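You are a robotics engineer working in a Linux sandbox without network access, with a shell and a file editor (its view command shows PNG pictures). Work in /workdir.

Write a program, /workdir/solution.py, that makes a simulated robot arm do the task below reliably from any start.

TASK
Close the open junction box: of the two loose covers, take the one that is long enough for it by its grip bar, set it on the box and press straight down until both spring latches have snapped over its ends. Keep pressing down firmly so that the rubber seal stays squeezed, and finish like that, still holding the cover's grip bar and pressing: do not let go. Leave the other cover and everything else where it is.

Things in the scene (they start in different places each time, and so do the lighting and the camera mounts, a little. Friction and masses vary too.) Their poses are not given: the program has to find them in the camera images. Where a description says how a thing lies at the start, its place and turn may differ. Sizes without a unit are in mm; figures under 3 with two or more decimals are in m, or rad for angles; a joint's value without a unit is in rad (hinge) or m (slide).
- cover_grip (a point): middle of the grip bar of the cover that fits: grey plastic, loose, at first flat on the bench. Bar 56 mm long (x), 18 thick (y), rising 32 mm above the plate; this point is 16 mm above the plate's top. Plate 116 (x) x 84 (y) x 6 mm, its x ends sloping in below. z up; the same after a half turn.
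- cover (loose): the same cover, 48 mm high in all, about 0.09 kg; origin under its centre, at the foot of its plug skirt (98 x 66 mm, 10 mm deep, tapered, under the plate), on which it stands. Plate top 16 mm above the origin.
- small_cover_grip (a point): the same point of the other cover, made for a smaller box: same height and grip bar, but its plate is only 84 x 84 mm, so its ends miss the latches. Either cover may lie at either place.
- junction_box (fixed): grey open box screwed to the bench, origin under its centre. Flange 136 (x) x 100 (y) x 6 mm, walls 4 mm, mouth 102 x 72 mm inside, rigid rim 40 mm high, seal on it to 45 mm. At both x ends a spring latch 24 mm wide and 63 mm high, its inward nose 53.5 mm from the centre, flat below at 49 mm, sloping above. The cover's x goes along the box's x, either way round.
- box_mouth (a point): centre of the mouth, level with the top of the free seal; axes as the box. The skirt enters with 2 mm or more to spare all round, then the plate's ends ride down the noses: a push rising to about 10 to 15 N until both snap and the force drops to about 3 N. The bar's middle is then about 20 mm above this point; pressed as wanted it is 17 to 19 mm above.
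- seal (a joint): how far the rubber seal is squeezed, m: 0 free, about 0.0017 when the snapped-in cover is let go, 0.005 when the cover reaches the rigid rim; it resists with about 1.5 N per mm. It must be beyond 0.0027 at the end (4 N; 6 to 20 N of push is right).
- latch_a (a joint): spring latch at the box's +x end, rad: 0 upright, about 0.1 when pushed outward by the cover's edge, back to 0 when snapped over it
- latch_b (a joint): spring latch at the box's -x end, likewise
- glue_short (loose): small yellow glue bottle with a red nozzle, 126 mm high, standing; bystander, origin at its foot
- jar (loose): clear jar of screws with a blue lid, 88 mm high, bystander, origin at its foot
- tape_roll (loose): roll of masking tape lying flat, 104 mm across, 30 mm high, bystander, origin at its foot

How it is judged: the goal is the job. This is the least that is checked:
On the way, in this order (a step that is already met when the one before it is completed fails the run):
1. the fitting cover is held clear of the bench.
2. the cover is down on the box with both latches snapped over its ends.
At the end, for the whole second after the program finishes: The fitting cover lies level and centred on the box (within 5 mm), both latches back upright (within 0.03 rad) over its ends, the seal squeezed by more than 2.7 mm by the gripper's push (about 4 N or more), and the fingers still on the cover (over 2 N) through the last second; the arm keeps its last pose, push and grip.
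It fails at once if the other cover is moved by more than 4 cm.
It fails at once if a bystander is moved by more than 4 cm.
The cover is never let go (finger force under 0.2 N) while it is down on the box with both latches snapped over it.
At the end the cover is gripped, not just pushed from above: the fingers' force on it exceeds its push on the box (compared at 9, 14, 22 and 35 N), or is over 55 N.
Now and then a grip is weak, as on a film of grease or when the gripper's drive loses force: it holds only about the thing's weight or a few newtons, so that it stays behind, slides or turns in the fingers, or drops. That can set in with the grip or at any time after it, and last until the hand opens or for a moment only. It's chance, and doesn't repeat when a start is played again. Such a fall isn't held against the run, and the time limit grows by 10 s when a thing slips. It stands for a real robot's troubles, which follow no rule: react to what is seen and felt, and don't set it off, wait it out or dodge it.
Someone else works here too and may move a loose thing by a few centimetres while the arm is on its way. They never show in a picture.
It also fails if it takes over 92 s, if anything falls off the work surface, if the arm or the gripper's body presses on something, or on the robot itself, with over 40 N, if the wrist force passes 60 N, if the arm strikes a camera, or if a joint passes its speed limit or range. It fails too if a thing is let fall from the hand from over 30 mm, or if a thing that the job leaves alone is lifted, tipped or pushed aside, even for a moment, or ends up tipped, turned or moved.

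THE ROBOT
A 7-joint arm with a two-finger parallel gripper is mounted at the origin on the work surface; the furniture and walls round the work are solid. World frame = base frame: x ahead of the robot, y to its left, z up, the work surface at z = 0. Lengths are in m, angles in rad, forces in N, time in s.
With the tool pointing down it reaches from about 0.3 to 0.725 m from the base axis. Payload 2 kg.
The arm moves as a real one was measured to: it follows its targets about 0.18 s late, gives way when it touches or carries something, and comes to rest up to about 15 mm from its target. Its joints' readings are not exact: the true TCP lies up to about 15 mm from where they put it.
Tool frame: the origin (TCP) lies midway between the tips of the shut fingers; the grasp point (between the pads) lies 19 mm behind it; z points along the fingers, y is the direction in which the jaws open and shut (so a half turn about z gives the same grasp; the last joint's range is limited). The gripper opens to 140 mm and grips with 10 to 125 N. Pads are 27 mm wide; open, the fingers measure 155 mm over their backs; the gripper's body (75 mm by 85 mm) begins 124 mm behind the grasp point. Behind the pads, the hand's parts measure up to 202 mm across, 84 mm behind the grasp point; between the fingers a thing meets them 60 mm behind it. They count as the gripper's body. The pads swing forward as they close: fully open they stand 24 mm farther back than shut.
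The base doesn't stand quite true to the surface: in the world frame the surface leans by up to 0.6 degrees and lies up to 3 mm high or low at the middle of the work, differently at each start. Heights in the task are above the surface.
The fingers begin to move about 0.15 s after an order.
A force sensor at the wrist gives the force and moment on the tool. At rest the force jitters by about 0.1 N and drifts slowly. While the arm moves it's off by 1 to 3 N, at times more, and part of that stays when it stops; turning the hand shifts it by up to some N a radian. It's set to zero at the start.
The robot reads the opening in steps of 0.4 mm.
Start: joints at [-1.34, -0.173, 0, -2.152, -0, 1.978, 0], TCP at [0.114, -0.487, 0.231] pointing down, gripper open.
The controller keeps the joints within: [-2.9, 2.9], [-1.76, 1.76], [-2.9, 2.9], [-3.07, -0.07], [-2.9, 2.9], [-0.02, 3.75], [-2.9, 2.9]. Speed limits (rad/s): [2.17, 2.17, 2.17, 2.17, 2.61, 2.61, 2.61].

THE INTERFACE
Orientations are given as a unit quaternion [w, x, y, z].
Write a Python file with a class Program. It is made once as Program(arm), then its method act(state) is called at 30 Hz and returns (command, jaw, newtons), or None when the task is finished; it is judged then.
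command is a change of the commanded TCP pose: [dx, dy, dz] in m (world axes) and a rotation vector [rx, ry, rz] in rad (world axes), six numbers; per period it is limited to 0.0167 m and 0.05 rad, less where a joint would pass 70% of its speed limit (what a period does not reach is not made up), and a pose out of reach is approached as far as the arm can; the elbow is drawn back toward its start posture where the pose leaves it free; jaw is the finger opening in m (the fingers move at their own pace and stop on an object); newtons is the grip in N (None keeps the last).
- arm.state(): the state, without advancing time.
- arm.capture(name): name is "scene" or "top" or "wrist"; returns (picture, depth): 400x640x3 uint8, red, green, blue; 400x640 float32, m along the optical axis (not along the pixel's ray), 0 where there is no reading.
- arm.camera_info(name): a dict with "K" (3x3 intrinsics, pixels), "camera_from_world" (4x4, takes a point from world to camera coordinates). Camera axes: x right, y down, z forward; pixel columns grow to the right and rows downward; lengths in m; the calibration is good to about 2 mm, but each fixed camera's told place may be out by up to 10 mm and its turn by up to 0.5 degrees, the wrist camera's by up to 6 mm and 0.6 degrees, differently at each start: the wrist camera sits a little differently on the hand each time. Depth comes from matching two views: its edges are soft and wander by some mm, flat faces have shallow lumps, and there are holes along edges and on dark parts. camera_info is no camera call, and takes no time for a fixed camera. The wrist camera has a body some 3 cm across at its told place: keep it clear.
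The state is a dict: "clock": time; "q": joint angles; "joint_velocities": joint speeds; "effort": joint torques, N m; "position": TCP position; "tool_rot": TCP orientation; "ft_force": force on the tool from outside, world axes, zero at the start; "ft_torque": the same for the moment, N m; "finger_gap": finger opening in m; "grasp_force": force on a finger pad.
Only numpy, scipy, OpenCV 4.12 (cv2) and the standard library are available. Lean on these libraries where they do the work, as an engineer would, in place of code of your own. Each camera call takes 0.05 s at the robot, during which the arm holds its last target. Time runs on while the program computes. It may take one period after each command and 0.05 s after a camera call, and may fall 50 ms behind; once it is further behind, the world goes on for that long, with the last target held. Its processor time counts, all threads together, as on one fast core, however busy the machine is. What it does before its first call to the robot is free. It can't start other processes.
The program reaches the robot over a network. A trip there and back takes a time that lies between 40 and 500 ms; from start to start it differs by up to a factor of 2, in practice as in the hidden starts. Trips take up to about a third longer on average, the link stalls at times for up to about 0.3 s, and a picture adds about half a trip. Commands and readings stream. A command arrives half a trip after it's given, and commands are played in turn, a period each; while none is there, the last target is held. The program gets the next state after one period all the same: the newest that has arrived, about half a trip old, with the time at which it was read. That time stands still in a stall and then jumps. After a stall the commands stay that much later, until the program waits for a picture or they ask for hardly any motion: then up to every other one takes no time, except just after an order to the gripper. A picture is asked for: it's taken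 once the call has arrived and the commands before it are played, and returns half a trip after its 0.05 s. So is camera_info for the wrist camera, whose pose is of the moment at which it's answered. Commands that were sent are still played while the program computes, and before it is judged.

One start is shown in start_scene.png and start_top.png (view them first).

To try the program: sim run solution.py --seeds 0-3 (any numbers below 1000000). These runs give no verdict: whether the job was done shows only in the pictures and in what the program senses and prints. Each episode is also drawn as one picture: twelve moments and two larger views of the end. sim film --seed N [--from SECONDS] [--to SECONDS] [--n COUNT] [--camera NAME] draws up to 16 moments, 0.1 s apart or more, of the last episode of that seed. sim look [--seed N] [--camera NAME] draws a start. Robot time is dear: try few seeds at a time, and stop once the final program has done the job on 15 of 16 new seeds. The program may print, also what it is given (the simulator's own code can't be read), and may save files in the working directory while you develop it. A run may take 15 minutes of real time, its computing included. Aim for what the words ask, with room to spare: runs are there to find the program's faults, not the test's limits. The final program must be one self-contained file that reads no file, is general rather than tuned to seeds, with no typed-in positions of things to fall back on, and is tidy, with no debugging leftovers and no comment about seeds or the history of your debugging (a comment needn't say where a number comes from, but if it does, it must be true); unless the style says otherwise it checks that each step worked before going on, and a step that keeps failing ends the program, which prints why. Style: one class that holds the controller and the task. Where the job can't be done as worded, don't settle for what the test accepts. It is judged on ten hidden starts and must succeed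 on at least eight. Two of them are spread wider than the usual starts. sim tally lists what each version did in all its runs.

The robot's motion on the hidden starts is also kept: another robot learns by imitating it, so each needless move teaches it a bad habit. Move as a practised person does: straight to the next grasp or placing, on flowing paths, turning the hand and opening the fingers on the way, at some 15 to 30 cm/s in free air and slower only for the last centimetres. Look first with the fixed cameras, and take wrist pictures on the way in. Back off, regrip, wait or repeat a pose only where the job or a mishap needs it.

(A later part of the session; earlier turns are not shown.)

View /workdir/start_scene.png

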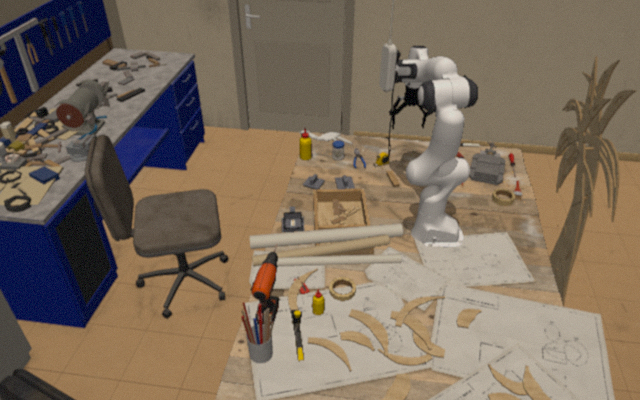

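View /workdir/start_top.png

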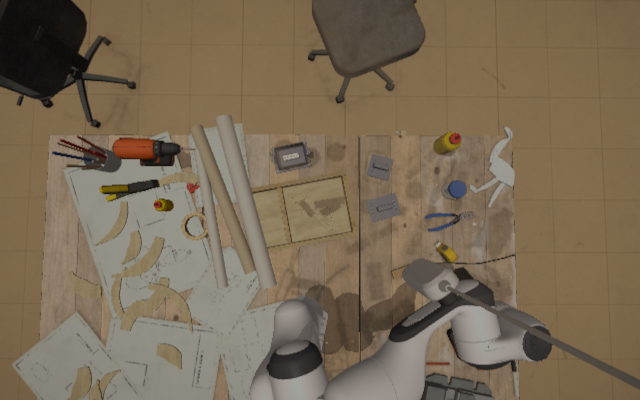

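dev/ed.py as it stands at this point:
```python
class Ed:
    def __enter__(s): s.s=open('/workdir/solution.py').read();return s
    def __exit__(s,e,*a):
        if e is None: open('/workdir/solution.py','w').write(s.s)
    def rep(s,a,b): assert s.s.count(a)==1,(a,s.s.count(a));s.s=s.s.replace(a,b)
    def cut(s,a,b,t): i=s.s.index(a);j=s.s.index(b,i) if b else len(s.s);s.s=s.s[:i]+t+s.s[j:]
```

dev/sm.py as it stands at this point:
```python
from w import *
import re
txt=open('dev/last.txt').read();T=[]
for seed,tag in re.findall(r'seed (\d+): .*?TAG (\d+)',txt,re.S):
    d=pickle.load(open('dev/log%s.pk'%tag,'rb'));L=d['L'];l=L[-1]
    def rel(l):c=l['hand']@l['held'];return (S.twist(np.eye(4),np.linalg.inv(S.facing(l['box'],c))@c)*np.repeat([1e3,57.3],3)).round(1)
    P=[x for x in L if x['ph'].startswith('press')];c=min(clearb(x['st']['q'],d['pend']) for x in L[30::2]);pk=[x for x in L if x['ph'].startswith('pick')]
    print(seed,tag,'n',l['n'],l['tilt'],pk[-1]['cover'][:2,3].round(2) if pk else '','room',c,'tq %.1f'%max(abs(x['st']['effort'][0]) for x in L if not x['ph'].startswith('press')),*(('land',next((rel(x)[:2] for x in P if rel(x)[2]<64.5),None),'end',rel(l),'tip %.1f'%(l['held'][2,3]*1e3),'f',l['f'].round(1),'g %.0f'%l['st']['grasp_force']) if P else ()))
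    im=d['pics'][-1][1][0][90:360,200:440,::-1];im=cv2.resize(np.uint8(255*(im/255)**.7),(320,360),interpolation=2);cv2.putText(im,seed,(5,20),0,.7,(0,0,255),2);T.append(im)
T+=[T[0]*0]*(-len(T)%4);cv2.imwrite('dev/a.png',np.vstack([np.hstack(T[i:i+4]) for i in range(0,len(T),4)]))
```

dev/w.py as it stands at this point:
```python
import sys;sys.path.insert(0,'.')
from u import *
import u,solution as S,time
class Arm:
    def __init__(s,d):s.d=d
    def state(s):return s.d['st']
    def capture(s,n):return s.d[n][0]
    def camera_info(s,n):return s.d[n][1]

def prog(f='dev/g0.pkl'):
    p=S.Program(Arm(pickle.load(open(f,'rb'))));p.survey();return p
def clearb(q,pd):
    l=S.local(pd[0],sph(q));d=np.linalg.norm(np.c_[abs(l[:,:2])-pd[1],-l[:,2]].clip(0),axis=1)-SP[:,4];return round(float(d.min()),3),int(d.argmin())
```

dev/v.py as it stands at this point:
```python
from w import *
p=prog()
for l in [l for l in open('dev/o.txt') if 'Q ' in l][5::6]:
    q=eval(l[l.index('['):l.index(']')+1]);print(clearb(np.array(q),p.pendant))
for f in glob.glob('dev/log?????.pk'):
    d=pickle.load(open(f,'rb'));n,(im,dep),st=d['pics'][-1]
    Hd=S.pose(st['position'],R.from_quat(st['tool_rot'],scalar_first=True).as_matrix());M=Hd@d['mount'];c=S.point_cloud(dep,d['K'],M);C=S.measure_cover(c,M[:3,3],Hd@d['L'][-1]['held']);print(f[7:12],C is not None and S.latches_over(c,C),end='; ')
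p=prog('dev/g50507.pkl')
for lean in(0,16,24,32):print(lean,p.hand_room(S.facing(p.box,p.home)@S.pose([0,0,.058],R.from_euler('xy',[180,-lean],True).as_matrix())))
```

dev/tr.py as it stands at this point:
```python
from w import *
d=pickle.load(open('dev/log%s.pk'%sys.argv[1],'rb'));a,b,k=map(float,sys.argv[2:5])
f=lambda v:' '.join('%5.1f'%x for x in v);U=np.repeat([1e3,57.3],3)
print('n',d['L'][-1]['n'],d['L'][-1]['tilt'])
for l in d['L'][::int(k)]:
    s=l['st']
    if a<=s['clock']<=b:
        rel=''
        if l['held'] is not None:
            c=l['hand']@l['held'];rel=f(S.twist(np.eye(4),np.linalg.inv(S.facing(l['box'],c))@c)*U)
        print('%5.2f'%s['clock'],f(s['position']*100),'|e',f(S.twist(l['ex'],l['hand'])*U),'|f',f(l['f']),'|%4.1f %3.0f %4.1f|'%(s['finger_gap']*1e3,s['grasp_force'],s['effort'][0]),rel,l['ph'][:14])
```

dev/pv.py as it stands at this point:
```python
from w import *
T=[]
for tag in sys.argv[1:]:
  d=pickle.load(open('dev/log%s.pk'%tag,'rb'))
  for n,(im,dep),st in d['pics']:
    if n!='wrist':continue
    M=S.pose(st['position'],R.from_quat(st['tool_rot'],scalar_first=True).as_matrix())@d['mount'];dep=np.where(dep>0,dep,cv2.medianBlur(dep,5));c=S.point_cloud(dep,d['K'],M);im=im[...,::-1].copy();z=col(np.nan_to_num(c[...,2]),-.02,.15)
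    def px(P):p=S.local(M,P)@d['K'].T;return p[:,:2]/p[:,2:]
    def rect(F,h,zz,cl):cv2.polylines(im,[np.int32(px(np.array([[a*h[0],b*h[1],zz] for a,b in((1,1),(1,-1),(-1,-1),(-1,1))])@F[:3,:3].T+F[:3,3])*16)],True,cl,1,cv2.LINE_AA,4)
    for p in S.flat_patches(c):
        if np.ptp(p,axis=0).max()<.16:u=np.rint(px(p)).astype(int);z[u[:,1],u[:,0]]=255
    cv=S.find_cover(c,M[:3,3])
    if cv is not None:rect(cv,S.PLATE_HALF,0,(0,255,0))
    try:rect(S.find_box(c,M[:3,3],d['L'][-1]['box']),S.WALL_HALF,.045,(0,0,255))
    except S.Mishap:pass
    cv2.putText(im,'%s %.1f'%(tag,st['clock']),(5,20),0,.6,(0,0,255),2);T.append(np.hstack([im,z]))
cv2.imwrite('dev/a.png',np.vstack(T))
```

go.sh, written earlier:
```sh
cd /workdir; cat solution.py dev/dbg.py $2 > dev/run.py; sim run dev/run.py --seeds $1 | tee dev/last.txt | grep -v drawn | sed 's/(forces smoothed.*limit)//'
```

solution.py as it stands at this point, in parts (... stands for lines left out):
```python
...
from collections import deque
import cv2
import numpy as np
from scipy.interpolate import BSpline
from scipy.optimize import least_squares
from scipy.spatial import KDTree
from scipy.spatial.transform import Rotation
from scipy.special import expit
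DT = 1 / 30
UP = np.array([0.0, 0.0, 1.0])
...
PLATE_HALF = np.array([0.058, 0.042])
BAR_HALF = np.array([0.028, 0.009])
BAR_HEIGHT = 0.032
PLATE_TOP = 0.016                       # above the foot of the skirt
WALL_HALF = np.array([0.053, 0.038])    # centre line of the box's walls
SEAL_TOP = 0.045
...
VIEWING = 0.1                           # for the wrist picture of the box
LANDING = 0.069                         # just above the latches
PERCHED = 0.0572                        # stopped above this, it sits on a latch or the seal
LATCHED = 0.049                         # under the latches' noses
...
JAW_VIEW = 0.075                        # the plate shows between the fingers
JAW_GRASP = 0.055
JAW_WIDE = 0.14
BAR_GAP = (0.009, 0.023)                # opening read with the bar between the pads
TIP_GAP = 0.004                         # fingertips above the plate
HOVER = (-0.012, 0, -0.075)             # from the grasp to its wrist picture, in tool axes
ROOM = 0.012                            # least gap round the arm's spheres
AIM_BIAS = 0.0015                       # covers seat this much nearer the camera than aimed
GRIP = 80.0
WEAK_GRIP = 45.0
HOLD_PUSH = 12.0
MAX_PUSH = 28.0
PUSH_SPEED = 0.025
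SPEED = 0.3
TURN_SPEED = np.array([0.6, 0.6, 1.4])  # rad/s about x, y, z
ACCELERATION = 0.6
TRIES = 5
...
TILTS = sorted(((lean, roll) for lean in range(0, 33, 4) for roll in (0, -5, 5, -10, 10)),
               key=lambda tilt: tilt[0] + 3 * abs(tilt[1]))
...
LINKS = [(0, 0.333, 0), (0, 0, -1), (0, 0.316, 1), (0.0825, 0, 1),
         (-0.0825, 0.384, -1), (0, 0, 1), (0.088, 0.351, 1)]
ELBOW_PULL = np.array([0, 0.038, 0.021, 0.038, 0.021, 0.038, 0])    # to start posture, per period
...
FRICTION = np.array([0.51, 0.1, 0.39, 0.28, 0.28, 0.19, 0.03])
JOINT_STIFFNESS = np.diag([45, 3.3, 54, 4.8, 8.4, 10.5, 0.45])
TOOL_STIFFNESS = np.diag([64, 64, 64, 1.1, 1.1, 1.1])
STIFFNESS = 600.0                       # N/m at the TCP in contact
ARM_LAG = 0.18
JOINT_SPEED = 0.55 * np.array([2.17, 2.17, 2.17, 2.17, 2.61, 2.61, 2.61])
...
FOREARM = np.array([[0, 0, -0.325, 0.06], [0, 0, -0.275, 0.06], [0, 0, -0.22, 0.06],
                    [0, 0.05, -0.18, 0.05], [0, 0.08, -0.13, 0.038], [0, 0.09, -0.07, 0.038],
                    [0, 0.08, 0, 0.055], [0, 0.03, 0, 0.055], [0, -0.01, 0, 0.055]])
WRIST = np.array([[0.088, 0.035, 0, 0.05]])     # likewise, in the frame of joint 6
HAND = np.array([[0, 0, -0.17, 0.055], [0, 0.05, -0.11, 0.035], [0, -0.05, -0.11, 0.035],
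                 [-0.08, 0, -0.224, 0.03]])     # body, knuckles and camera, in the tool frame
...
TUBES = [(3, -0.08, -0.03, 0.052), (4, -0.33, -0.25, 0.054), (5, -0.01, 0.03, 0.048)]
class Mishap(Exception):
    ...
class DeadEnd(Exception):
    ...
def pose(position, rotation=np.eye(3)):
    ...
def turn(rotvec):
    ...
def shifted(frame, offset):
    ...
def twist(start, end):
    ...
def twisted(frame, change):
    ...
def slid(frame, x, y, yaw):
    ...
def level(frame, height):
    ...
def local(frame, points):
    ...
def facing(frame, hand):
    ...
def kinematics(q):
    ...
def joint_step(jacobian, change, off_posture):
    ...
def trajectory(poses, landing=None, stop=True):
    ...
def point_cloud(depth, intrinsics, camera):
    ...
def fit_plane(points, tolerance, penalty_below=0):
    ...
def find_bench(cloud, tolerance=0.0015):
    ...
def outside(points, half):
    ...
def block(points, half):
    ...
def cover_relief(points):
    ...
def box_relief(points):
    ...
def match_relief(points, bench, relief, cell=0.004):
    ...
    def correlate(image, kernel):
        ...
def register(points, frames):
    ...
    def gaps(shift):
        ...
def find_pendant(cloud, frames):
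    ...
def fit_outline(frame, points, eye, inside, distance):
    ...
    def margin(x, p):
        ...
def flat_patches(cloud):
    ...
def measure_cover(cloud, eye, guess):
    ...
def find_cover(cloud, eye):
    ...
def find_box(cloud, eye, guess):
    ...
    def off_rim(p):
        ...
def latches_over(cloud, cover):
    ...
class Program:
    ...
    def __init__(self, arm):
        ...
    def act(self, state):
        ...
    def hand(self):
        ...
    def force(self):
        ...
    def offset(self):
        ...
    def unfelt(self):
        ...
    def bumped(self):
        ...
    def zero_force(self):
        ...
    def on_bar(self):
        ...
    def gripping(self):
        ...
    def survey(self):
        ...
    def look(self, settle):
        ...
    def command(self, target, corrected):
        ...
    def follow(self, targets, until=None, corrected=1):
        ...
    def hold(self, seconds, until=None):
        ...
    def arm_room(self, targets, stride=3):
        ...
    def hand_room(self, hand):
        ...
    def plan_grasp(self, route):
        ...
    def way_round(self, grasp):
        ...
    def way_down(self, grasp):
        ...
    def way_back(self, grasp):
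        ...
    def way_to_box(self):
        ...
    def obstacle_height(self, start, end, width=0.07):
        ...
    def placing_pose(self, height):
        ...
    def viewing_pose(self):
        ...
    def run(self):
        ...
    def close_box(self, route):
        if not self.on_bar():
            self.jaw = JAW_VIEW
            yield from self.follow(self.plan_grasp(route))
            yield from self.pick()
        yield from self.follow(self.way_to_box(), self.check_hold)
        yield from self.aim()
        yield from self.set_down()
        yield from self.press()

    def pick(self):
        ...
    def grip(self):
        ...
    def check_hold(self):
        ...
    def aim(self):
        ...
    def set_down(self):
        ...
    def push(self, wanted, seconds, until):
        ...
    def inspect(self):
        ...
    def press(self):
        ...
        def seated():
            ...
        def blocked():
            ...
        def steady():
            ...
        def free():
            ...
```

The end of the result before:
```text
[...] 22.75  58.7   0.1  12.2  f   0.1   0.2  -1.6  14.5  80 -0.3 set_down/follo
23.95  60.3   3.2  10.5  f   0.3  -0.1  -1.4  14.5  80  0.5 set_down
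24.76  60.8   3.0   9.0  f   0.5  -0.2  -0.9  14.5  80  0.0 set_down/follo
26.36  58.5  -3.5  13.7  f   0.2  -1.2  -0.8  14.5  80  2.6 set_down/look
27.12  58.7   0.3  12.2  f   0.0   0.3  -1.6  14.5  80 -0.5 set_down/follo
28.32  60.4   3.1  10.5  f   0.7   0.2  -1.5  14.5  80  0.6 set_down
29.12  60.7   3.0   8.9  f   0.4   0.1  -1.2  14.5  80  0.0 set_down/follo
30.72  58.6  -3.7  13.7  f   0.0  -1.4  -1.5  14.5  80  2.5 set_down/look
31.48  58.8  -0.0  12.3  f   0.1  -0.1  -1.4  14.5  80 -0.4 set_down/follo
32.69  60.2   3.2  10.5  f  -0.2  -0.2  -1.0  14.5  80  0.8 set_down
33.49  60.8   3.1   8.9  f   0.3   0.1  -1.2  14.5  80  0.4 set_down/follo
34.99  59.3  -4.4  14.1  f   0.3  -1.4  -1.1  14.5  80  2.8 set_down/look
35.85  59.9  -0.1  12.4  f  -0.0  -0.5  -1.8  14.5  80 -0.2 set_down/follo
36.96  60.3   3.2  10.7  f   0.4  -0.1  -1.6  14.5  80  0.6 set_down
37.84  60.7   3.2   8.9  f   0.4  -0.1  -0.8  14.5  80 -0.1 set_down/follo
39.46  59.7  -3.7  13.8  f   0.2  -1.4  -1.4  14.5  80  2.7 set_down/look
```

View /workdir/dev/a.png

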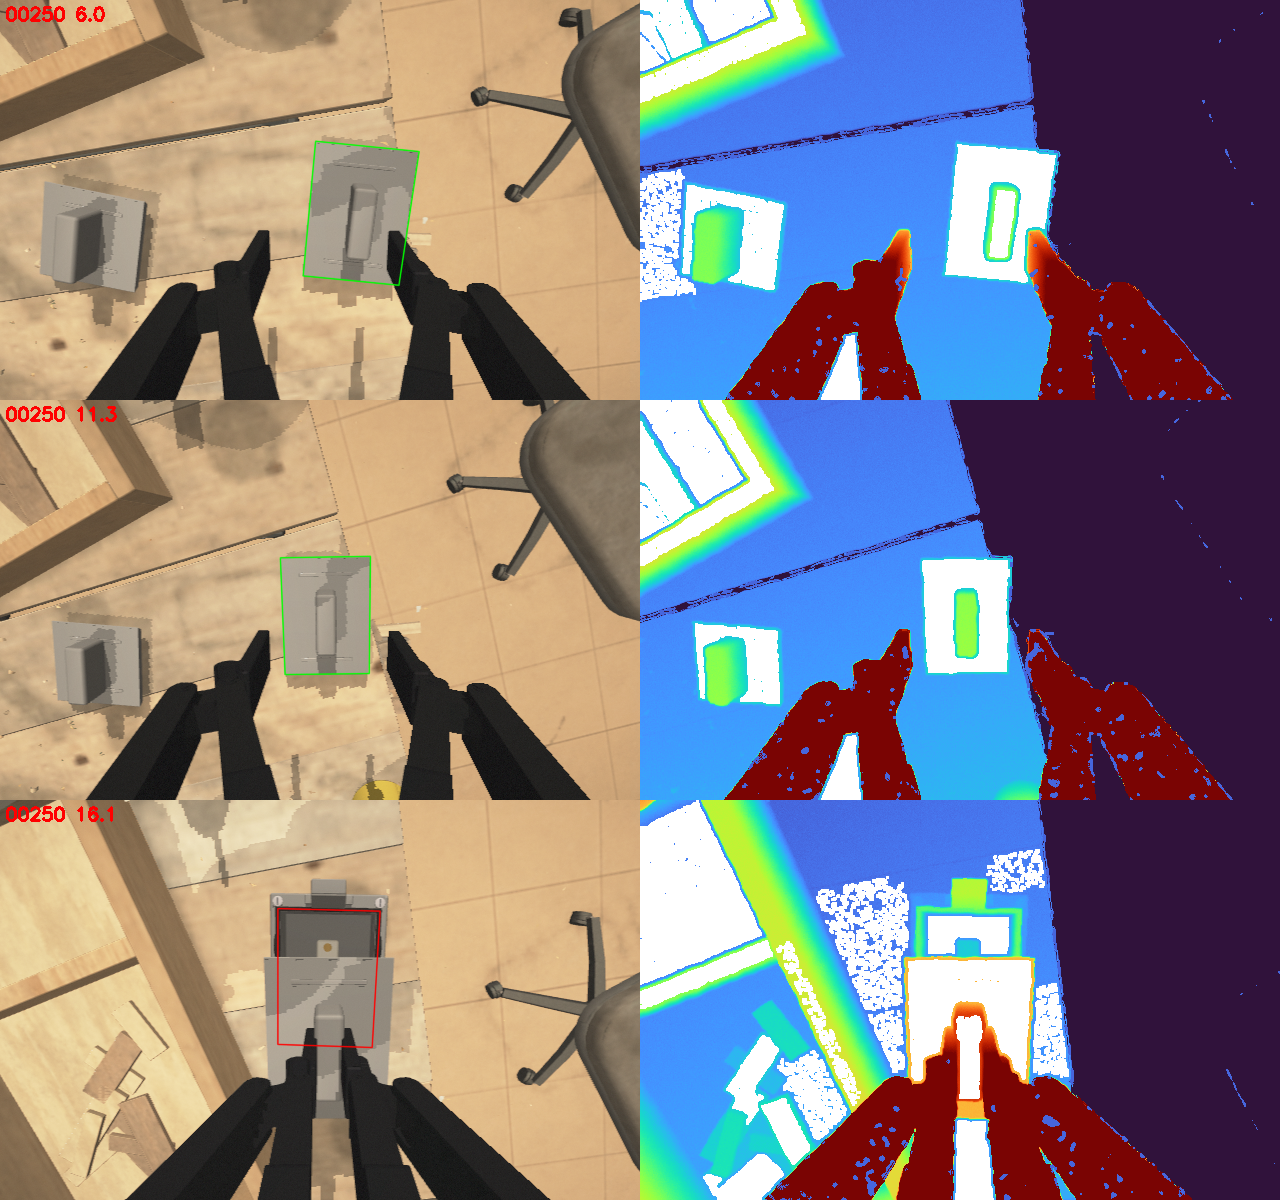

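```bash
cd /workdir/dev; python3 - <<'E'
from ed import *
with Ed() as e:
    e.rep("""            yield from self.pick()
        yield from self.follow(self.way_to_box(), self.check_hold)
""","""            yield from self.pick()
            yield from self.carry()
        else:
            yield from self.follow(self.way_to_box(), self.check_hold)
""")
    e.rep("    def aim(",'''    def carry(self):
        """Take the cover to the box; if the grip fades at lift-off, set it back and regrip."""
        def fading():
            self.check_hold()
            return not self.gripping() and np.linalg.norm(twist(grasp, self.hand)[:2]) < 0.02

        def down():
            self.check_hold()
            return self.force[2] > 4

        grasp = self.target
        for _ in range(TRIES):
            if not (yield from self.follow(self.way_to_box(), fading)):
                return
            print("The grip has weakened: setting the cover back for a fresh hold.")
            above = shifted(grasp, twist(grasp, self.target)[2] * UP)
            yield from self.follow(trajectory([self.target, above, grasp], landing=0.04), down)
            yield from self.hold(ARM_LAG)
            yield from self.grip()
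        raise DeadEnd("the grip keeps fading")

    def aim(''')
E
cat > inj.py <<'E'
class Program(Program):
    k=0;done=False
    def act(s,st):
        r=super().act(st)
        if r is None:return r
        ph=s.L[-1]['ph'];mode,phase,n={'22287':('weak','carry',3),'68549':('drop','carry',22),'34362':('weak','carry',45),'66118':('drop','carry',40),'80981':('drop','carry',36),'79959':('drop','set_down',25),'38673':('drop','aim',3),'01181':('weak','aim',3)}[s.tag]
        if phase in ph or s.k:s.k+=1
        if mode=='drop' and n<=s.k<n+8:return r[0],.0225,r[2]
        if mode=='weak' and s.k>=n and not s.done:
            s.done=r[1]>0;return r[0],r[1],10.
        return r
E
cd ..; sed -i "s/join(n\[1:\])/join(n[2:])/" dev/dbg.py; sh dev/go.sh 0-7 dev/inj.py; python3 dev/sm.py
```

View /workdir/dev/a.png

```text
seed 0: ran (19.5 s, 0.53 s of it while the program computed)
  peaks : {'wrist_N': 20.97, 'joint_speed': 0.51}
  printed:
    TAG 22287
    The grip has weakened: setting the cover back for a fresh hold.
    The grip has weakened: setting the cover back for a fresh hold.
    The box is closed: pressing with 12 N, gripping with 82 N.
seed 1: ran (21.7 s, 0.68 s of it while the program computed)
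  peaks : {'wrist_N': 21.15, 'joint_speed': 0.52}
  printed:
    TAG 68549
    Try 1: the cover slipped out of the fingers.
    The grip has weakened: setting the cover back for a fresh hold.
    The box is closed: pressing with 14 N, gripping with 82 N.
seed 2: ran (16.17 s, 0.81 s of it while the program computed)
  peaks : {'wrist_N': 22.13, 'joint_speed': 0.55}; upsets: ['cover was moved 19 mm at 4.7 s']
  printed:
    TAG 01181
    The box is closed: pressing with 12 N, gripping with 67 N.
seed 3: ran (15.59 s, 0.57 s of it while the program computed)
  peaks : {'wrist_N': 19.75, 'joint_speed': 0.5}; upsets: ['cover was moved 25 mm at 3.9 s']
  printed:
    TAG 34362
    The box is closed: pressing with 15 N, gripping with 68 N.
seed 4: ran (31.21 s, 0.72 s of it while the program computed)
  peaks : {'wrist_N': 22.95, 'joint_speed': 0.49}
  printed:
    TAG 66118
    Try 1: the cover slipped out of the fingers.
    The grip has weakened: setting the cover back for a fresh hold.
    The grip has weakened: setting the cover back for a fresh hold.
    The box is closed: pressing with 12 N, gripping with 82 N.
seed 5: ran (32.19 s, 1.01 s of it while the program computed)
  peaks : {'wrist_N': 22.87, 'joint_speed': 0.52}
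  printed:
    TAG 80981
    Try 1: the cover slipped out of the fingers.
    Try 2: the cover does not go under both latches.
    The box is closed: pressing with 12 N, gripping with 81 N.
seed 6: ran (17.58 s, 0.77 s of it while the program computed)
  peaks : {'wrist_N': 13.97, 'joint_speed': 0.57}
  printed:
    TAG 79959
    The grip has weakened: resting the cover on the box for a fresh hold.
    The box is closed: pressing with 10 N, gripping with 83 N.
seed 7: ran (21.75 s, 0.79 s of it while the program computed)
  peaks : {'wrist_N': 17.79, 'joint_speed': 0.51}
  printed:
    TAG 38673
    Try 1: the box's rim is not recognised.
    Try 2: the cover slipped out of the fingers.
    The box is closed: pressing with 14 N, gripping with 81 N.
8 run
0 22287 n 7 0 [ 0.57 -0.26] room (0.029, 11) tq 2.1 land [1.5 0.5] end [-1.2  2.1 46.6  0.3  0.  -0. ] tip 7.1 f [-0.4  0.1 12.3] g 82
1 68549 n 7 0 [ 0.62 -0.27] room (0.011, 5) tq 4.7 land [ 1.1 -1. ] end [-1.1  3.  46.   0.3 -0.2 -0. ] tip 9.3 f [-0.9  1.  13.6] g 82
2 01181 n 6 20 [ 0.48 -0.39] room (0.016, 5) tq 2.0 land [ 3.4 -0. ] end [-0.9  1.6 46.1  0.3 -0.1 -0.3] tip 13.1 f [-0.   0.5 11.7] g 67
3 34362 n 9 0 [ 0.56 -0.29] room (0.011, 5) tq 2.2 land [ 1.7 -2.6] end [-1.7  3.3 46.1  0.5 -0.1 -0.1] tip 6.8 f [-1.   0.9 14.7] g 68
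4 66118 n 10 0 [ 0.58 -0.11] room (0.013, 5) tq 3.0 land [1.5 0.4] end [ 0.5  2.9 45.7  0.4  0.1  0. ] tip 7.6 f [ 0.2 -0.  12.1] g 82
5 80981 n 9 0 [ 0.44 -0.25] room (0.018, 7) tq 2.8 land [0.8 1.3] end [-0.6 -0.  49.8  0.2  0.1  0. ] tip 6.2 f [-2.6  0.6 11.9] g 81
6 79959 n 7 8 [ 0.43 -0.31] room (0.013, 7) tq 2.2 land [-0.1  1.3] end [-3.6  1.4 46.1  0.4  0.1  0. ] tip 17.5 f [-0.1  0.3 10.3] g 83
7 38673 n 7 1 [0.61 0.03] room (0.014, 6) tq 2.3 land [-1.6  0.2] end [ 0.2  2.6 46.3  0.4  0.  -0.1] tip 2.4 f [-0.6 -0.3 13.9] g 81
```

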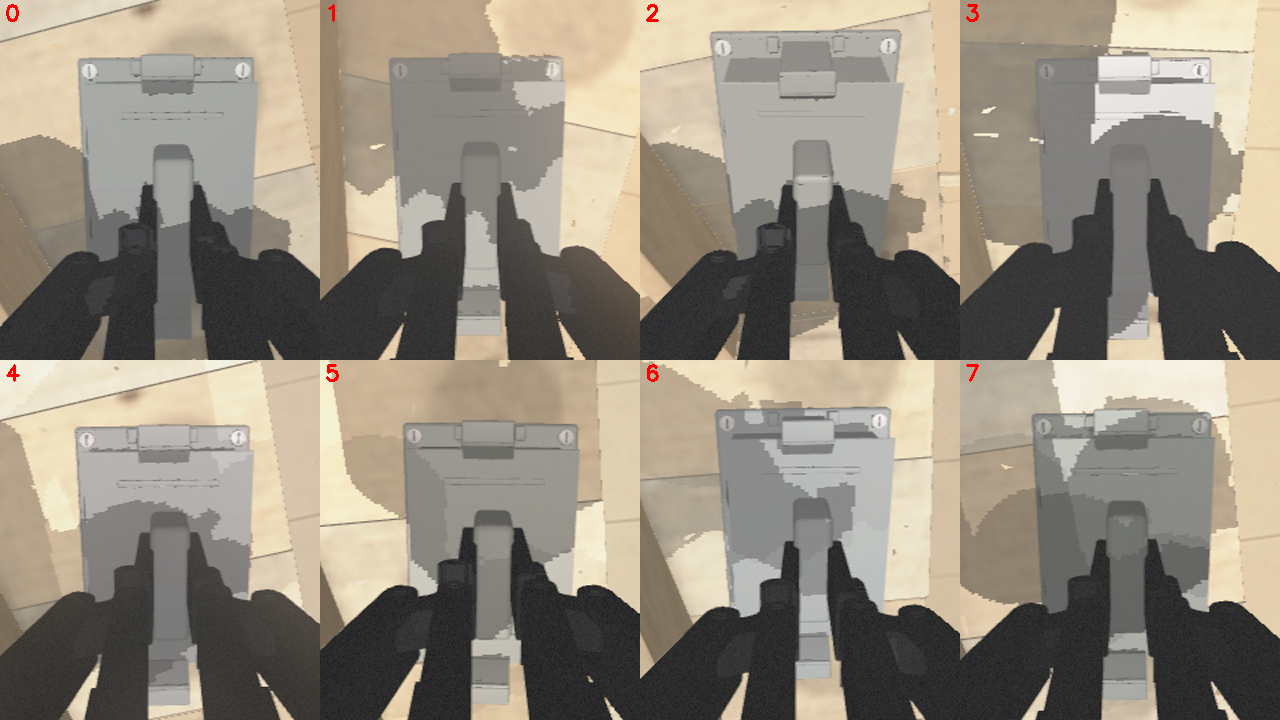

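```bash
cd /workdir; cat > dev/v.py <<'E'
from w import *
for tag in('22287','68549','66118'):
    L=pickle.load(open('dev/log%s.pk'%tag,'rb'))['L']
    for i in range(1,len(L)):
        if 'grip' in L[i-1]['ph'] and 'grip' not in L[i]['ph']:print(tag,[round(l['st']['grasp_force']) for l in L[i-4:i+25]])
E
python3 dev/v.py; python3 dev/tr.py 80981 14 99 12|cut -c1-6,24-;python3 dev/ov.py 80981; python3 dev/pv.py 80981; python3 -c "
import cv2;cv2.imwrite('dev/a.png',cv2.imread('dev/a.png')[400:])"
```

View /workdir/dev/a.png

```text
22287 [0, 0, 0, 2, 80, 80, 81, 81, 81, 81, 81, 39, 39, 39, 39, 39, 39, 39, 39, 39, 39, 39, 39, 39, 39, 39, 39, 39, 39]
22287 [0, 0, 0, 1, 80, 80, 80, 81, 81, 81, 81, 59, 14, 8, 2, 2, 2, 2, 2, 2, 2, 1, 1, 1, 1, 1, 2, 2, 2]
22287 [0, 0, 0, 0, 61, 80, 80, 81, 81, 81, 81, 81, 81, 81, 81, 81, 81, 81, 81, 80, 80, 80, 80, 80, 80, 80, 80, 80, 80]
68549 [0, 0, 0, 0, 81, 80, 80, 81, 81, 81, 81, 81, 81, 81, 81, 81, 81, 80, 80, 80, 80, 80, 80, 80, 80, 80, 80, 80, 80]
68549 [0, 0, 0, 0, 81, 80, 80, 81, 81, 81, 81, 81, 59, 17, 9, 6, 6, 6, 6, 6, 5, 5, 84, 84, 84, 84, 84, 84, 84]
68549 [0, 0, 0, 0, 81, 80, 80, 81, 81, 81, 81, 81, 81, 81, 81, 81, 81, 80, 80, 80, 80, 80, 80, 80, 80, 80, 80, 80, 80]
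66118 [0, 0, 0, 2, 81, 80, 81, 81, 81, 81, 81, 81, 81, 81, 81, 81, 81, 81, 81, 81, 81, 81, 81, 81, 81, 81, 81, 81, 81]
66118 [0, 0, 0, 1, 81, 81, 81, 81, 81, 81, 81, 81, 81, 81, 81, 81, 81, 81, 81, 81, 81, 39, 34, 33, 33, 33, 33, 33, 33]
66118 [0, 0, 0, 0, 81, 81, 81, 81, 81, 81, 81, 81, 81, 81, 81, 81, 81, 81, 81, 81, 81, 81, 81, 81, 81, 81, 81, 81, 81]
66118 [0, 0, 0, 0, 81, 80, 81, 81, 81, 81, 81, 81, 81, 81, 81, 81, 81, 81, 81, 81, 81, 80, 80, 80, 80, 80, 80, 80, 80]
n 9 0
14.07  |e   6.4   4.0   3.5   0.4   0.4  -4.2 |f  -0.3   0.7   0.6 |74.8   0 -0.9| 181.4 -96.2 145.0   0.2   2.8  25.7 pick/follow
14.47  |e   0.1  -1.5   1.4   0.2   0.3  -2.6 |f  -0.0  -0.4   0.1 |74.8   0 -0.2| 247.3 -123.0 112.3   0.5   1.6  45.3 pick/follow
15.26  |e  -3.5   0.6   2.6  -0.2   0.2  -0.4 |f   0.1  -0.1  -0.2 |74.8   0 -1.0| 268.9 -135.5  94.7   0.5   0.8  54.6 pick/follow
15.74  |e  -2.5   1.9   7.9  -0.2  -0.0  -0.4 |f   0.5  -0.1  -0.0 |55.8   0 -1.3| 268.4 -134.2  93.3   0.7   0.9  54.8 pick/follow
16.16  |e  -1.9   1.2   6.0   0.2  -0.1  -0.2 |f   0.9  -0.9   0.0 |55.1   0 -1.0| 270.9 -130.9  52.1   1.0   1.7  55.5 pick/follow
16.56  |e  -2.0   1.2   1.4   0.1   0.1  -0.2 |f   1.1  -0.3  -0.4 |55.1   0 -1.1| 271.3 -129.6  22.4   0.7   1.7  55.5 pick/grip/foll
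16.95  |e  -1.6   0.9   0.9   0.1   0.1  -0.2 |f  -0.1  -0.5   1.4 |16.6  34 -1.2| 271.6 -128.7  15.1   0.7   1.7  55.5 pick/grip/foll
17.36  |e  -1.3   0.7   0.4   0.1  -0.0  -0.2 |f  -0.5  -0.2   3.3 |14.8  80 -1.0| 273.5 -128.4  15.9   2.8  -2.1  55.6 carry/follow
17.76  |e   0.6  -0.8 -20.4   0.2   0.1   0.9 |f   0.3  -0.7  -3.2 |14.8  79 -0.6| 271.9 -124.8  32.3   2.7  -1.8  55.7 carry/follow
18.16  |e  -1.0  -7.8  -2.0   0.1  -0.4   3.4 |f   0.6  -0.8   0.3 |14.8  79  1.4| 245.2 -106.3 101.8   2.7  -1.6  47.4 carry/follow
18.55  |e  -7.4  -1.3   1.8   0.1  -0.5   4.2 |f   1.9  -1.0  -1.2 |14.8  79  0.2| 170.8 -75.4 119.9   1.7  -0.8  27.8 carry/follow
18.96  |e  -6.7   2.6   1.3   0.3  -0.5   2.2 |f   0.7   0.8  -1.0 |14.8  79 -0.3|  91.1 -33.6 113.2   0.8   0.1   8.7 carry/follow
19.35  |e  -1.2   7.8  -3.9   0.4  -0.2   0.7 |f   1.7   0.1  -1.3 |14.8  79 -0.8|  43.5  -6.2  98.1   0.1   0.4   1.5 aim/look/follo
20.23  |e  -0.2   0.9  -3.1   0.4  -0.1   0.5 |f  -0.4   0.1  -0.2 |14.8  79  0.5|  40.2 -10.5  98.9   1.8   1.5  -3.7 set_down/follo
20.63  |e  -3.8  -1.7   3.6   0.3  -0.2  -0.3 |f  -0.6  -0.4   0.2 |14.8  79  0.4|  22.7  -8.8  97.5   1.1   0.8  -2.4 set_down/follo
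21.03  |e  -2.2   5.2  -0.9   0.3   0.2   0.1 |f  -0.2   0.1   0.1 |14.8  79 -0.2|  -1.0  -3.8  80.6  -0.0   0.4  -0.2 set_down/follo
21.43  |e  -2.0   0.9  -1.4   0.2   0.3  -0.3 |f   0.1   0.5   0.1 |14.8  79  0.4|  -0.4  -2.2  69.9  -0.3   0.2  -0.3 press/push
21.83  |e   1.1  -1.0   1.9   0.1  -0.0  -0.4 |f  -0.6   0.1   0.6 |14.8  80  0.5|   0.8   1.3  63.7  -0.0   0.2  -0.4 press/push
22.23  |e   1.1  -0.7   9.6   0.1  -0.1  -0.3 |f  -1.9   0.1   5.3 |14.8  80  0.6|   0.5   1.3  61.5   0.1   0.1  -0.3 press/push
22.63  |e   1.0  -0.5  17.4  -0.1  -0.3  -0.2 |f  -3.6  -0.1  10.9 |14.8  81  0.5|   0.3   1.3  59.9   0.3  -0.0  -0.2 press/push
23.02  |e   0.9  -0.5  21.4  -0.2  -0.3  -0.2 |f  -4.2   0.3  13.3 |14.8  81  0.4|   0.3   1.3  59.8   0.3  -0.1  -0.2 press/push
23.42  |e   1.0  -0.6  14.0  -0.3  -0.3  -0.1 |f  -3.2   0.4   9.0 |14.8  80  0.2|   0.4   1.4  60.1   0.3  -0.2  -0.1 press/push
23.83  |e   0.3   0.0   4.2  -0.2  -0.2   0.2 |f  -0.9   0.6   2.7 |14.8  80 -0.1|  -0.2   0.6  60.1   0.2  -0.2   0.2 press/push
24.23  |e   0.5  -1.2  -1.8  -0.1   0.1   0.1 |f  -0.8  -0.1  -0.4 |14.8  79  0.4|   1.0   0.8  63.7  -0.1  -0.1   0.1 follow
24.63  |e   2.2  -1.9  -8.4  -0.2   0.2   0.0 |f  -0.6  -0.0  -1.3 |14.8  79  0.5|   1.8   2.4  68.6  -0.2  -0.2   0.0 follow
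25.02  |e   3.9   6.3  -1.1  -0.2  -0.0  -0.0 |f  -0.2   1.0   0.5 |14.8  79 -2.6|   9.0   2.5 105.8   0.0  -0.2  -0.0 follow
25.82  |e  -2.8  -6.6   1.7  -0.1   0.3  -0.2 |f   0.0   0.0   0.0 |14.8  79 -0.0|  51.8  -1.1 101.8  -0.6  -0.2  -0.5 set_down/follo
26.30  |e  -2.5  -8.0   2.3  -0.1   0.3  -0.2 |f  -0.0  -0.2  -0.3 |14.8  79  1.3|  51.1  -0.7 101.9  -0.6  -0.1  -0.5 set_down/follo
26.70  |e  -0.0   5.1   2.6   0.1   0.1   1.0 |f   0.2   0.8  -0.6 |14.8  79 -1.2|  11.8  -0.2  93.3  -0.2   0.1   0.9 set_down/follo
27.10  |e  -1.0   5.5   1.2   0.1   0.2   0.8 |f   0.5  -0.1  -0.5 |14.8  79  0.2|  -2.8  -1.5  80.0  -0.2   0.1   0.8 press/push
27.50  |e  -0.6   3.4  -0.0   0.2   0.1   0.3 |f   0.2   0.1  -0.4 |14.8  79 -0.7|  -3.2  -0.9  68.5  -0.1   0.1   0.3 press/push
27.90  |e   0.4   0.1   2.1   0.1  -0.1   0.0 |f  -0.2  -0.7   1.3 |14.8  80 -0.2|  -0.2   0.6  60.6   0.1   0.1   0.0 press/push
28.30  |e   1.0   0.1  10.5   0.1  -0.3   0.0 |f  -1.0  -0.1   5.9 |14.8  80 -0.1|  -0.4   1.2  59.1   0.3   0.1   0.0 press/push
28.68  |e   0.7   0.2  18.0   0.1  -0.3   0.0 |f  -2.2   0.3  10.1 |14.8  80 -0.3|  -0.4   1.0  57.3   0.3   0.1   0.0 press/push
29.10  |e   0.7   0.2  23.5   0.1  -0.3   0.0 |f  -2.6   0.1  12.8 |14.8  81 -0.3|  -0.4   0.8  56.0   0.3   0.1   0.0 press/push
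29.50  |e   1.0   0.2  22.9   0.1  -0.2   0.0 |f  -2.0   0.6   9.0 |14.8  81 -0.4|  -0.5   0.1  49.8   0.2   0.1   0.0 press/push
29.90  |e   2.4   0.1  26.3   0.1  -0.2   0.0 |f  -5.4   0.4  17.2 |14.8  81 -0.4|  -0.6  -0.0  49.6   0.2   0.1   0.0 press/push
30.70  |e   7.0  -0.4  20.0   0.1  -0.2   0.0 |f  -2.6   0.6  11.9 |14.8  81  0.0|  -0.6  -0.0  49.8   0.2   0.1   0.0 
mis 0.020 mis 0.044 mis 0.017 80981 284 425 [0.0472 0.047 ] end [-2.9  1.3 50.5  0.5  0.1 -0.1] top err [ 0.0036 -0.0051  0.0736]
```

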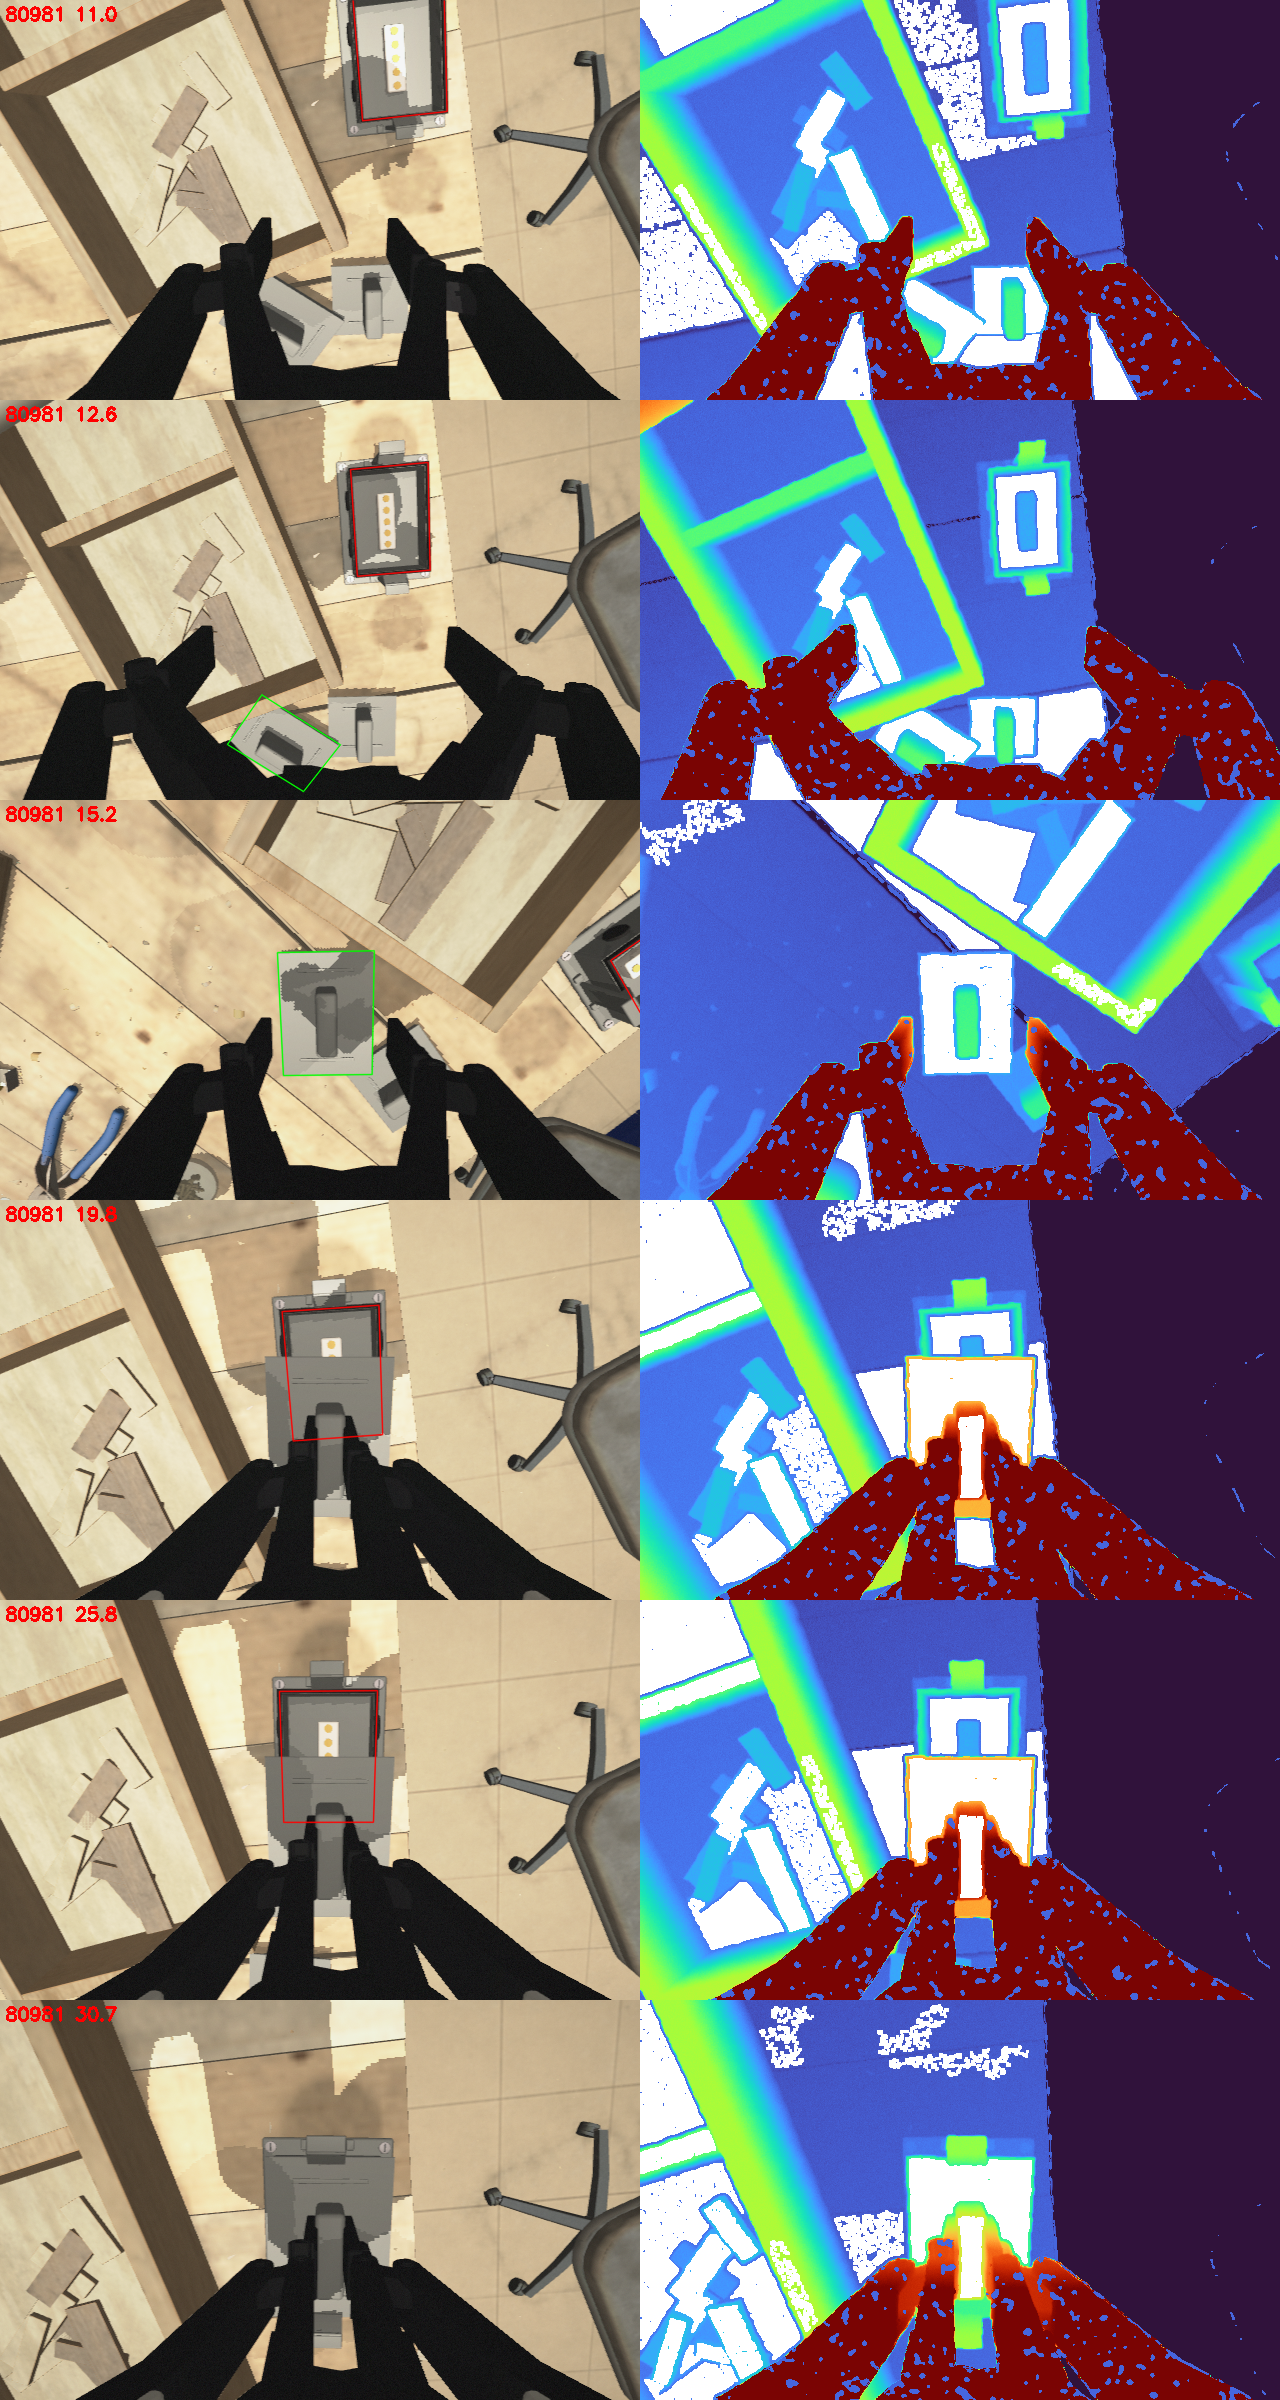

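```bash
cd /workdir; cat > dev/v.py <<'E'
from w import *
for f in sorted(glob.glob('dev/log?????.pk')):
    d=pickle.load(open(f,'rb'));o=[]
    def cl(i):
        n,(im,dep),st=d['pics'][i];Hd=S.pose(st['position'],R.from_quat(st['tool_rot'],scalar_first=True).as_matrix());M=Hd@d['mount'];c=S.point_cloud(dep,d['K'],M);return c,S.measure_cover(c,M[:3,3],Hd@d['L'][-1]['held']),st
    (c,C0,s0),(c2,C,s1)=cl(-2),cl(-1);B=d['L'][-1]['box']
    for r in(9,.14):
        sel=lambda c:c[np.linalg.norm(c[...,:2]-B[:2,3],axis=-1)<r];b=S.find_bench(sel(c));b2=S.find_bench(sel(c2));l=S.local(B,c);rim=(abs(S.outside(l,S.WALL_HALF))<.001)&(abs(l[...,1])>.02)&(l[...,2]<.06)
        o+=['| end %.1f seen %.1f rim %.1f n'%(S.local(b,C[:3,3])[2]*1e3,S.local(b2,C[:3,3])[2]*1e3,np.median(S.local(b,c[rim])[:,2])*1e3),(b[:2,2]*1e3).round(),(b2[:2,2]*1e3).round()]
    print(f[7:12],*o,(C[:2,2]*1e3).round(),(S.kinematics(s0['q'])[1]@s0['joint_velocities']*1e3)[:3].round())
E
python3 dev/v.py
```

```text
00250 | end 46.6 seen 46.4 rim 42.6 n [-17.  37.] [-17.  34.] | end 46.7 seen 46.5 rim 42.7 n [-16.  37.] [-17.  33.] [-18.  34.] [ 2. -0.  2.]
01181 | end 46.6 seen 46.3 rim 30.6 n [-21.  20.] [-20.  17.] | end 46.5 seen 46.3 rim 30.6 n [-21.  20.] [-20.  17.] [-22.  15.] [0. 2. 0.]
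09910 | end 47.0 seen 46.3 rim 44.3 n [ 3. 21.] [ 3. 18.] | end 47.0 seen 46.3 rim 44.3 n [ 4. 21.] [ 2. 18.] [ 2. 18.] [-0. -1. -1.]
10048 | end 46.1 seen 46.3 rim 40.5 n [-4. 24.] [-3. 20.] | end 46.1 seen 46.3 rim 40.5 n [-3. 24.] [-4. 20.] [-4. 19.] [ 1. -0.  1.]
11801 | end 47.1 seen 46.5 rim 44.8 n [-9. 32.] [-8. 27.] | end 47.1 seen 46.5 rim 44.8 n [-8. 31.] [-8. 27.] [-10.  27.] [ 1. -3.  0.]
22287 | end 48.0 seen 46.4 rim 45.0 n [26. 23.] [-2. 17.] | end 47.4 seen 46.4 rim 44.6 n [-1. 21.] [-1. 17.] [-1. 15.] [-0. -9. -0.]
33813 | end 45.9 seen 46.3 rim 23.8 n [-21.  25.] [-18.  21.] | end 45.9 seen 46.3 rim 23.7 n [-21.  26.] [-18.  21.] [-22.  20.] [-3.  1. -0.]
34362 | end 47.7 seen 46.2 rim 44.5 n [-11.  28.] [-13.  24.] | end 47.7 seen 46.2 rim 44.5 n [-12.  29.] [-13.  25.] [-12.  23.] [ 1.  2. -1.]
35207 | end 49.6 seen 46.5 rim 46.8 n [11. 21.] [-20.   9.] | end 47.1 seen 46.5 rim 44.2 n [-22.  14.] [-20.   9.] [-22.   8.] [-1.  4. -1.]
35541 | end 47.6 seen 46.5 rim 44.4 n [-13.  41.] [-10.  35.] | end 47.7 seen 46.5 rim 44.4 n [-12.  40.] [-11.  35.] [-12.  36.] [ 1. -1.  0.]
38673 | end 47.0 seen 46.3 rim 43.6 n [-17.  23.] [-18.  20.] | end 47.1 seen 46.3 rim 43.6 n [-18.  22.] [-18.  20.] [-19.  20.] [1. 0. 1.]
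47306 | end 47.6 seen 46.5 rim 34.2 n [-25.  23.] [-24.  19.] | end 47.7 seen 46.5 rim 34.2 n [-25.  23.] [-24.  20.] [-27.  20.] [-2.  5. -3.]
48726 | end 46.8 seen 46.2 rim 44.1 n [-13.  17.] [-13.  13.] | end 46.8 seen 46.2 rim 44.1 n [-14.  17.] [-13.  14.] [-15.  12.] [ 0. -1. -0.]
48776 | end 48.2 seen 46.8 rim 38.6 n [17. 14.] [-15.  11.] | end 46.4 seen 46.8 rim 37.2 n [-14.  14.] [-14.  11.] [ 1. 12.] [ 3. -0.  2.]
50506 | end 47.8 seen 46.3 rim 43.6 n [-16.  23.] [-16.  21.] | end 47.8 seen 46.3 rim 43.5 n [-15.  22.] [-17.  22.] [-16.  21.] [-12.   1. -11.]
63781 | end 46.3 seen 46.4 rim 27.8 n [-21.  31.] [-18.  26.] | end 46.3 seen 46.4 rim 27.8 n [-21.  30.] [-18.  26.] [-21.  25.] [-1.  2.  0.]
66118 | end 46.6 seen 46.3 rim 44.4 n [-3. 28.] [-2. 27.] | end 46.7 seen 46.3 rim 44.5 n [-2. 28.] [-3. 27.] [-4. 26.] [ 1. -1.  1.]
68549 | end 46.6 seen 46.2 rim 37.3 n [ 2. 30.] [ 1. 26.] | end 46.7 seen 46.3 rim 37.3 n [ 2. 30.] [ 2. 26.] [ 1. 25.] [-1. -9. -1.]
74124 | end 46.1 seen 46.4 rim 37.7 n [-16.  25.] [-12.  22.] | end 46.1 seen 46.5 rim 37.7 n [-16.  24.] [-12.  20.] [-14.  21.] [1. 2. 1.]
78604 | end 47.4 seen 46.4 rim 43.0 n [-15.  28.] [-14.  25.] | end 47.4 seen 46.4 rim 43.0 n [-15.  29.] [-14.  26.] [-15.  26.] [ 1.  0. -0.]
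79959 | end 46.1 seen 46.2 rim 57.5 n [-1. 25.] [-1. 24.] | end 46.1 seen 46.3 rim 57.5 n [-2. 25.] [-1. 23.] [-0. 24.] [ 0.  1. -0.]
80981 | end 51.1 seen 47.2 rim 41.7 n [27. 14.] [-10.  15.] | end 48.3 seen 47.1 rim 39.3 n [-8. 17.] [-10.  16.] [15. 10.] [0. 1. 0.]
81273 | end 47.3 seen 46.4 rim 32.7 n [-31.  30.] [-28.  27.] | end 47.3 seen 46.4 rim 32.7 n [-32.  29.] [-28.  26.] [-33.  25.] [-4.  5. -4.]
88564 | end 46.6 seen 46.3 rim 27.8 n [-18.  15.] [-14.  17.] | end 46.6 seen 46.3 rim 27.8 n [-16.  16.] [-14.  17.] [-16.  16.] [ 2. -5.  1.]
99547 | end 46.4 seen 46.5 rim 39.5 n [ 3. 35.] [-11.  17.] | end 47.3 seen 46.5 rim 40.3 n [-12.  22.] [-11.  16.] [-13.  14.] [-2.  5. -3.]
```

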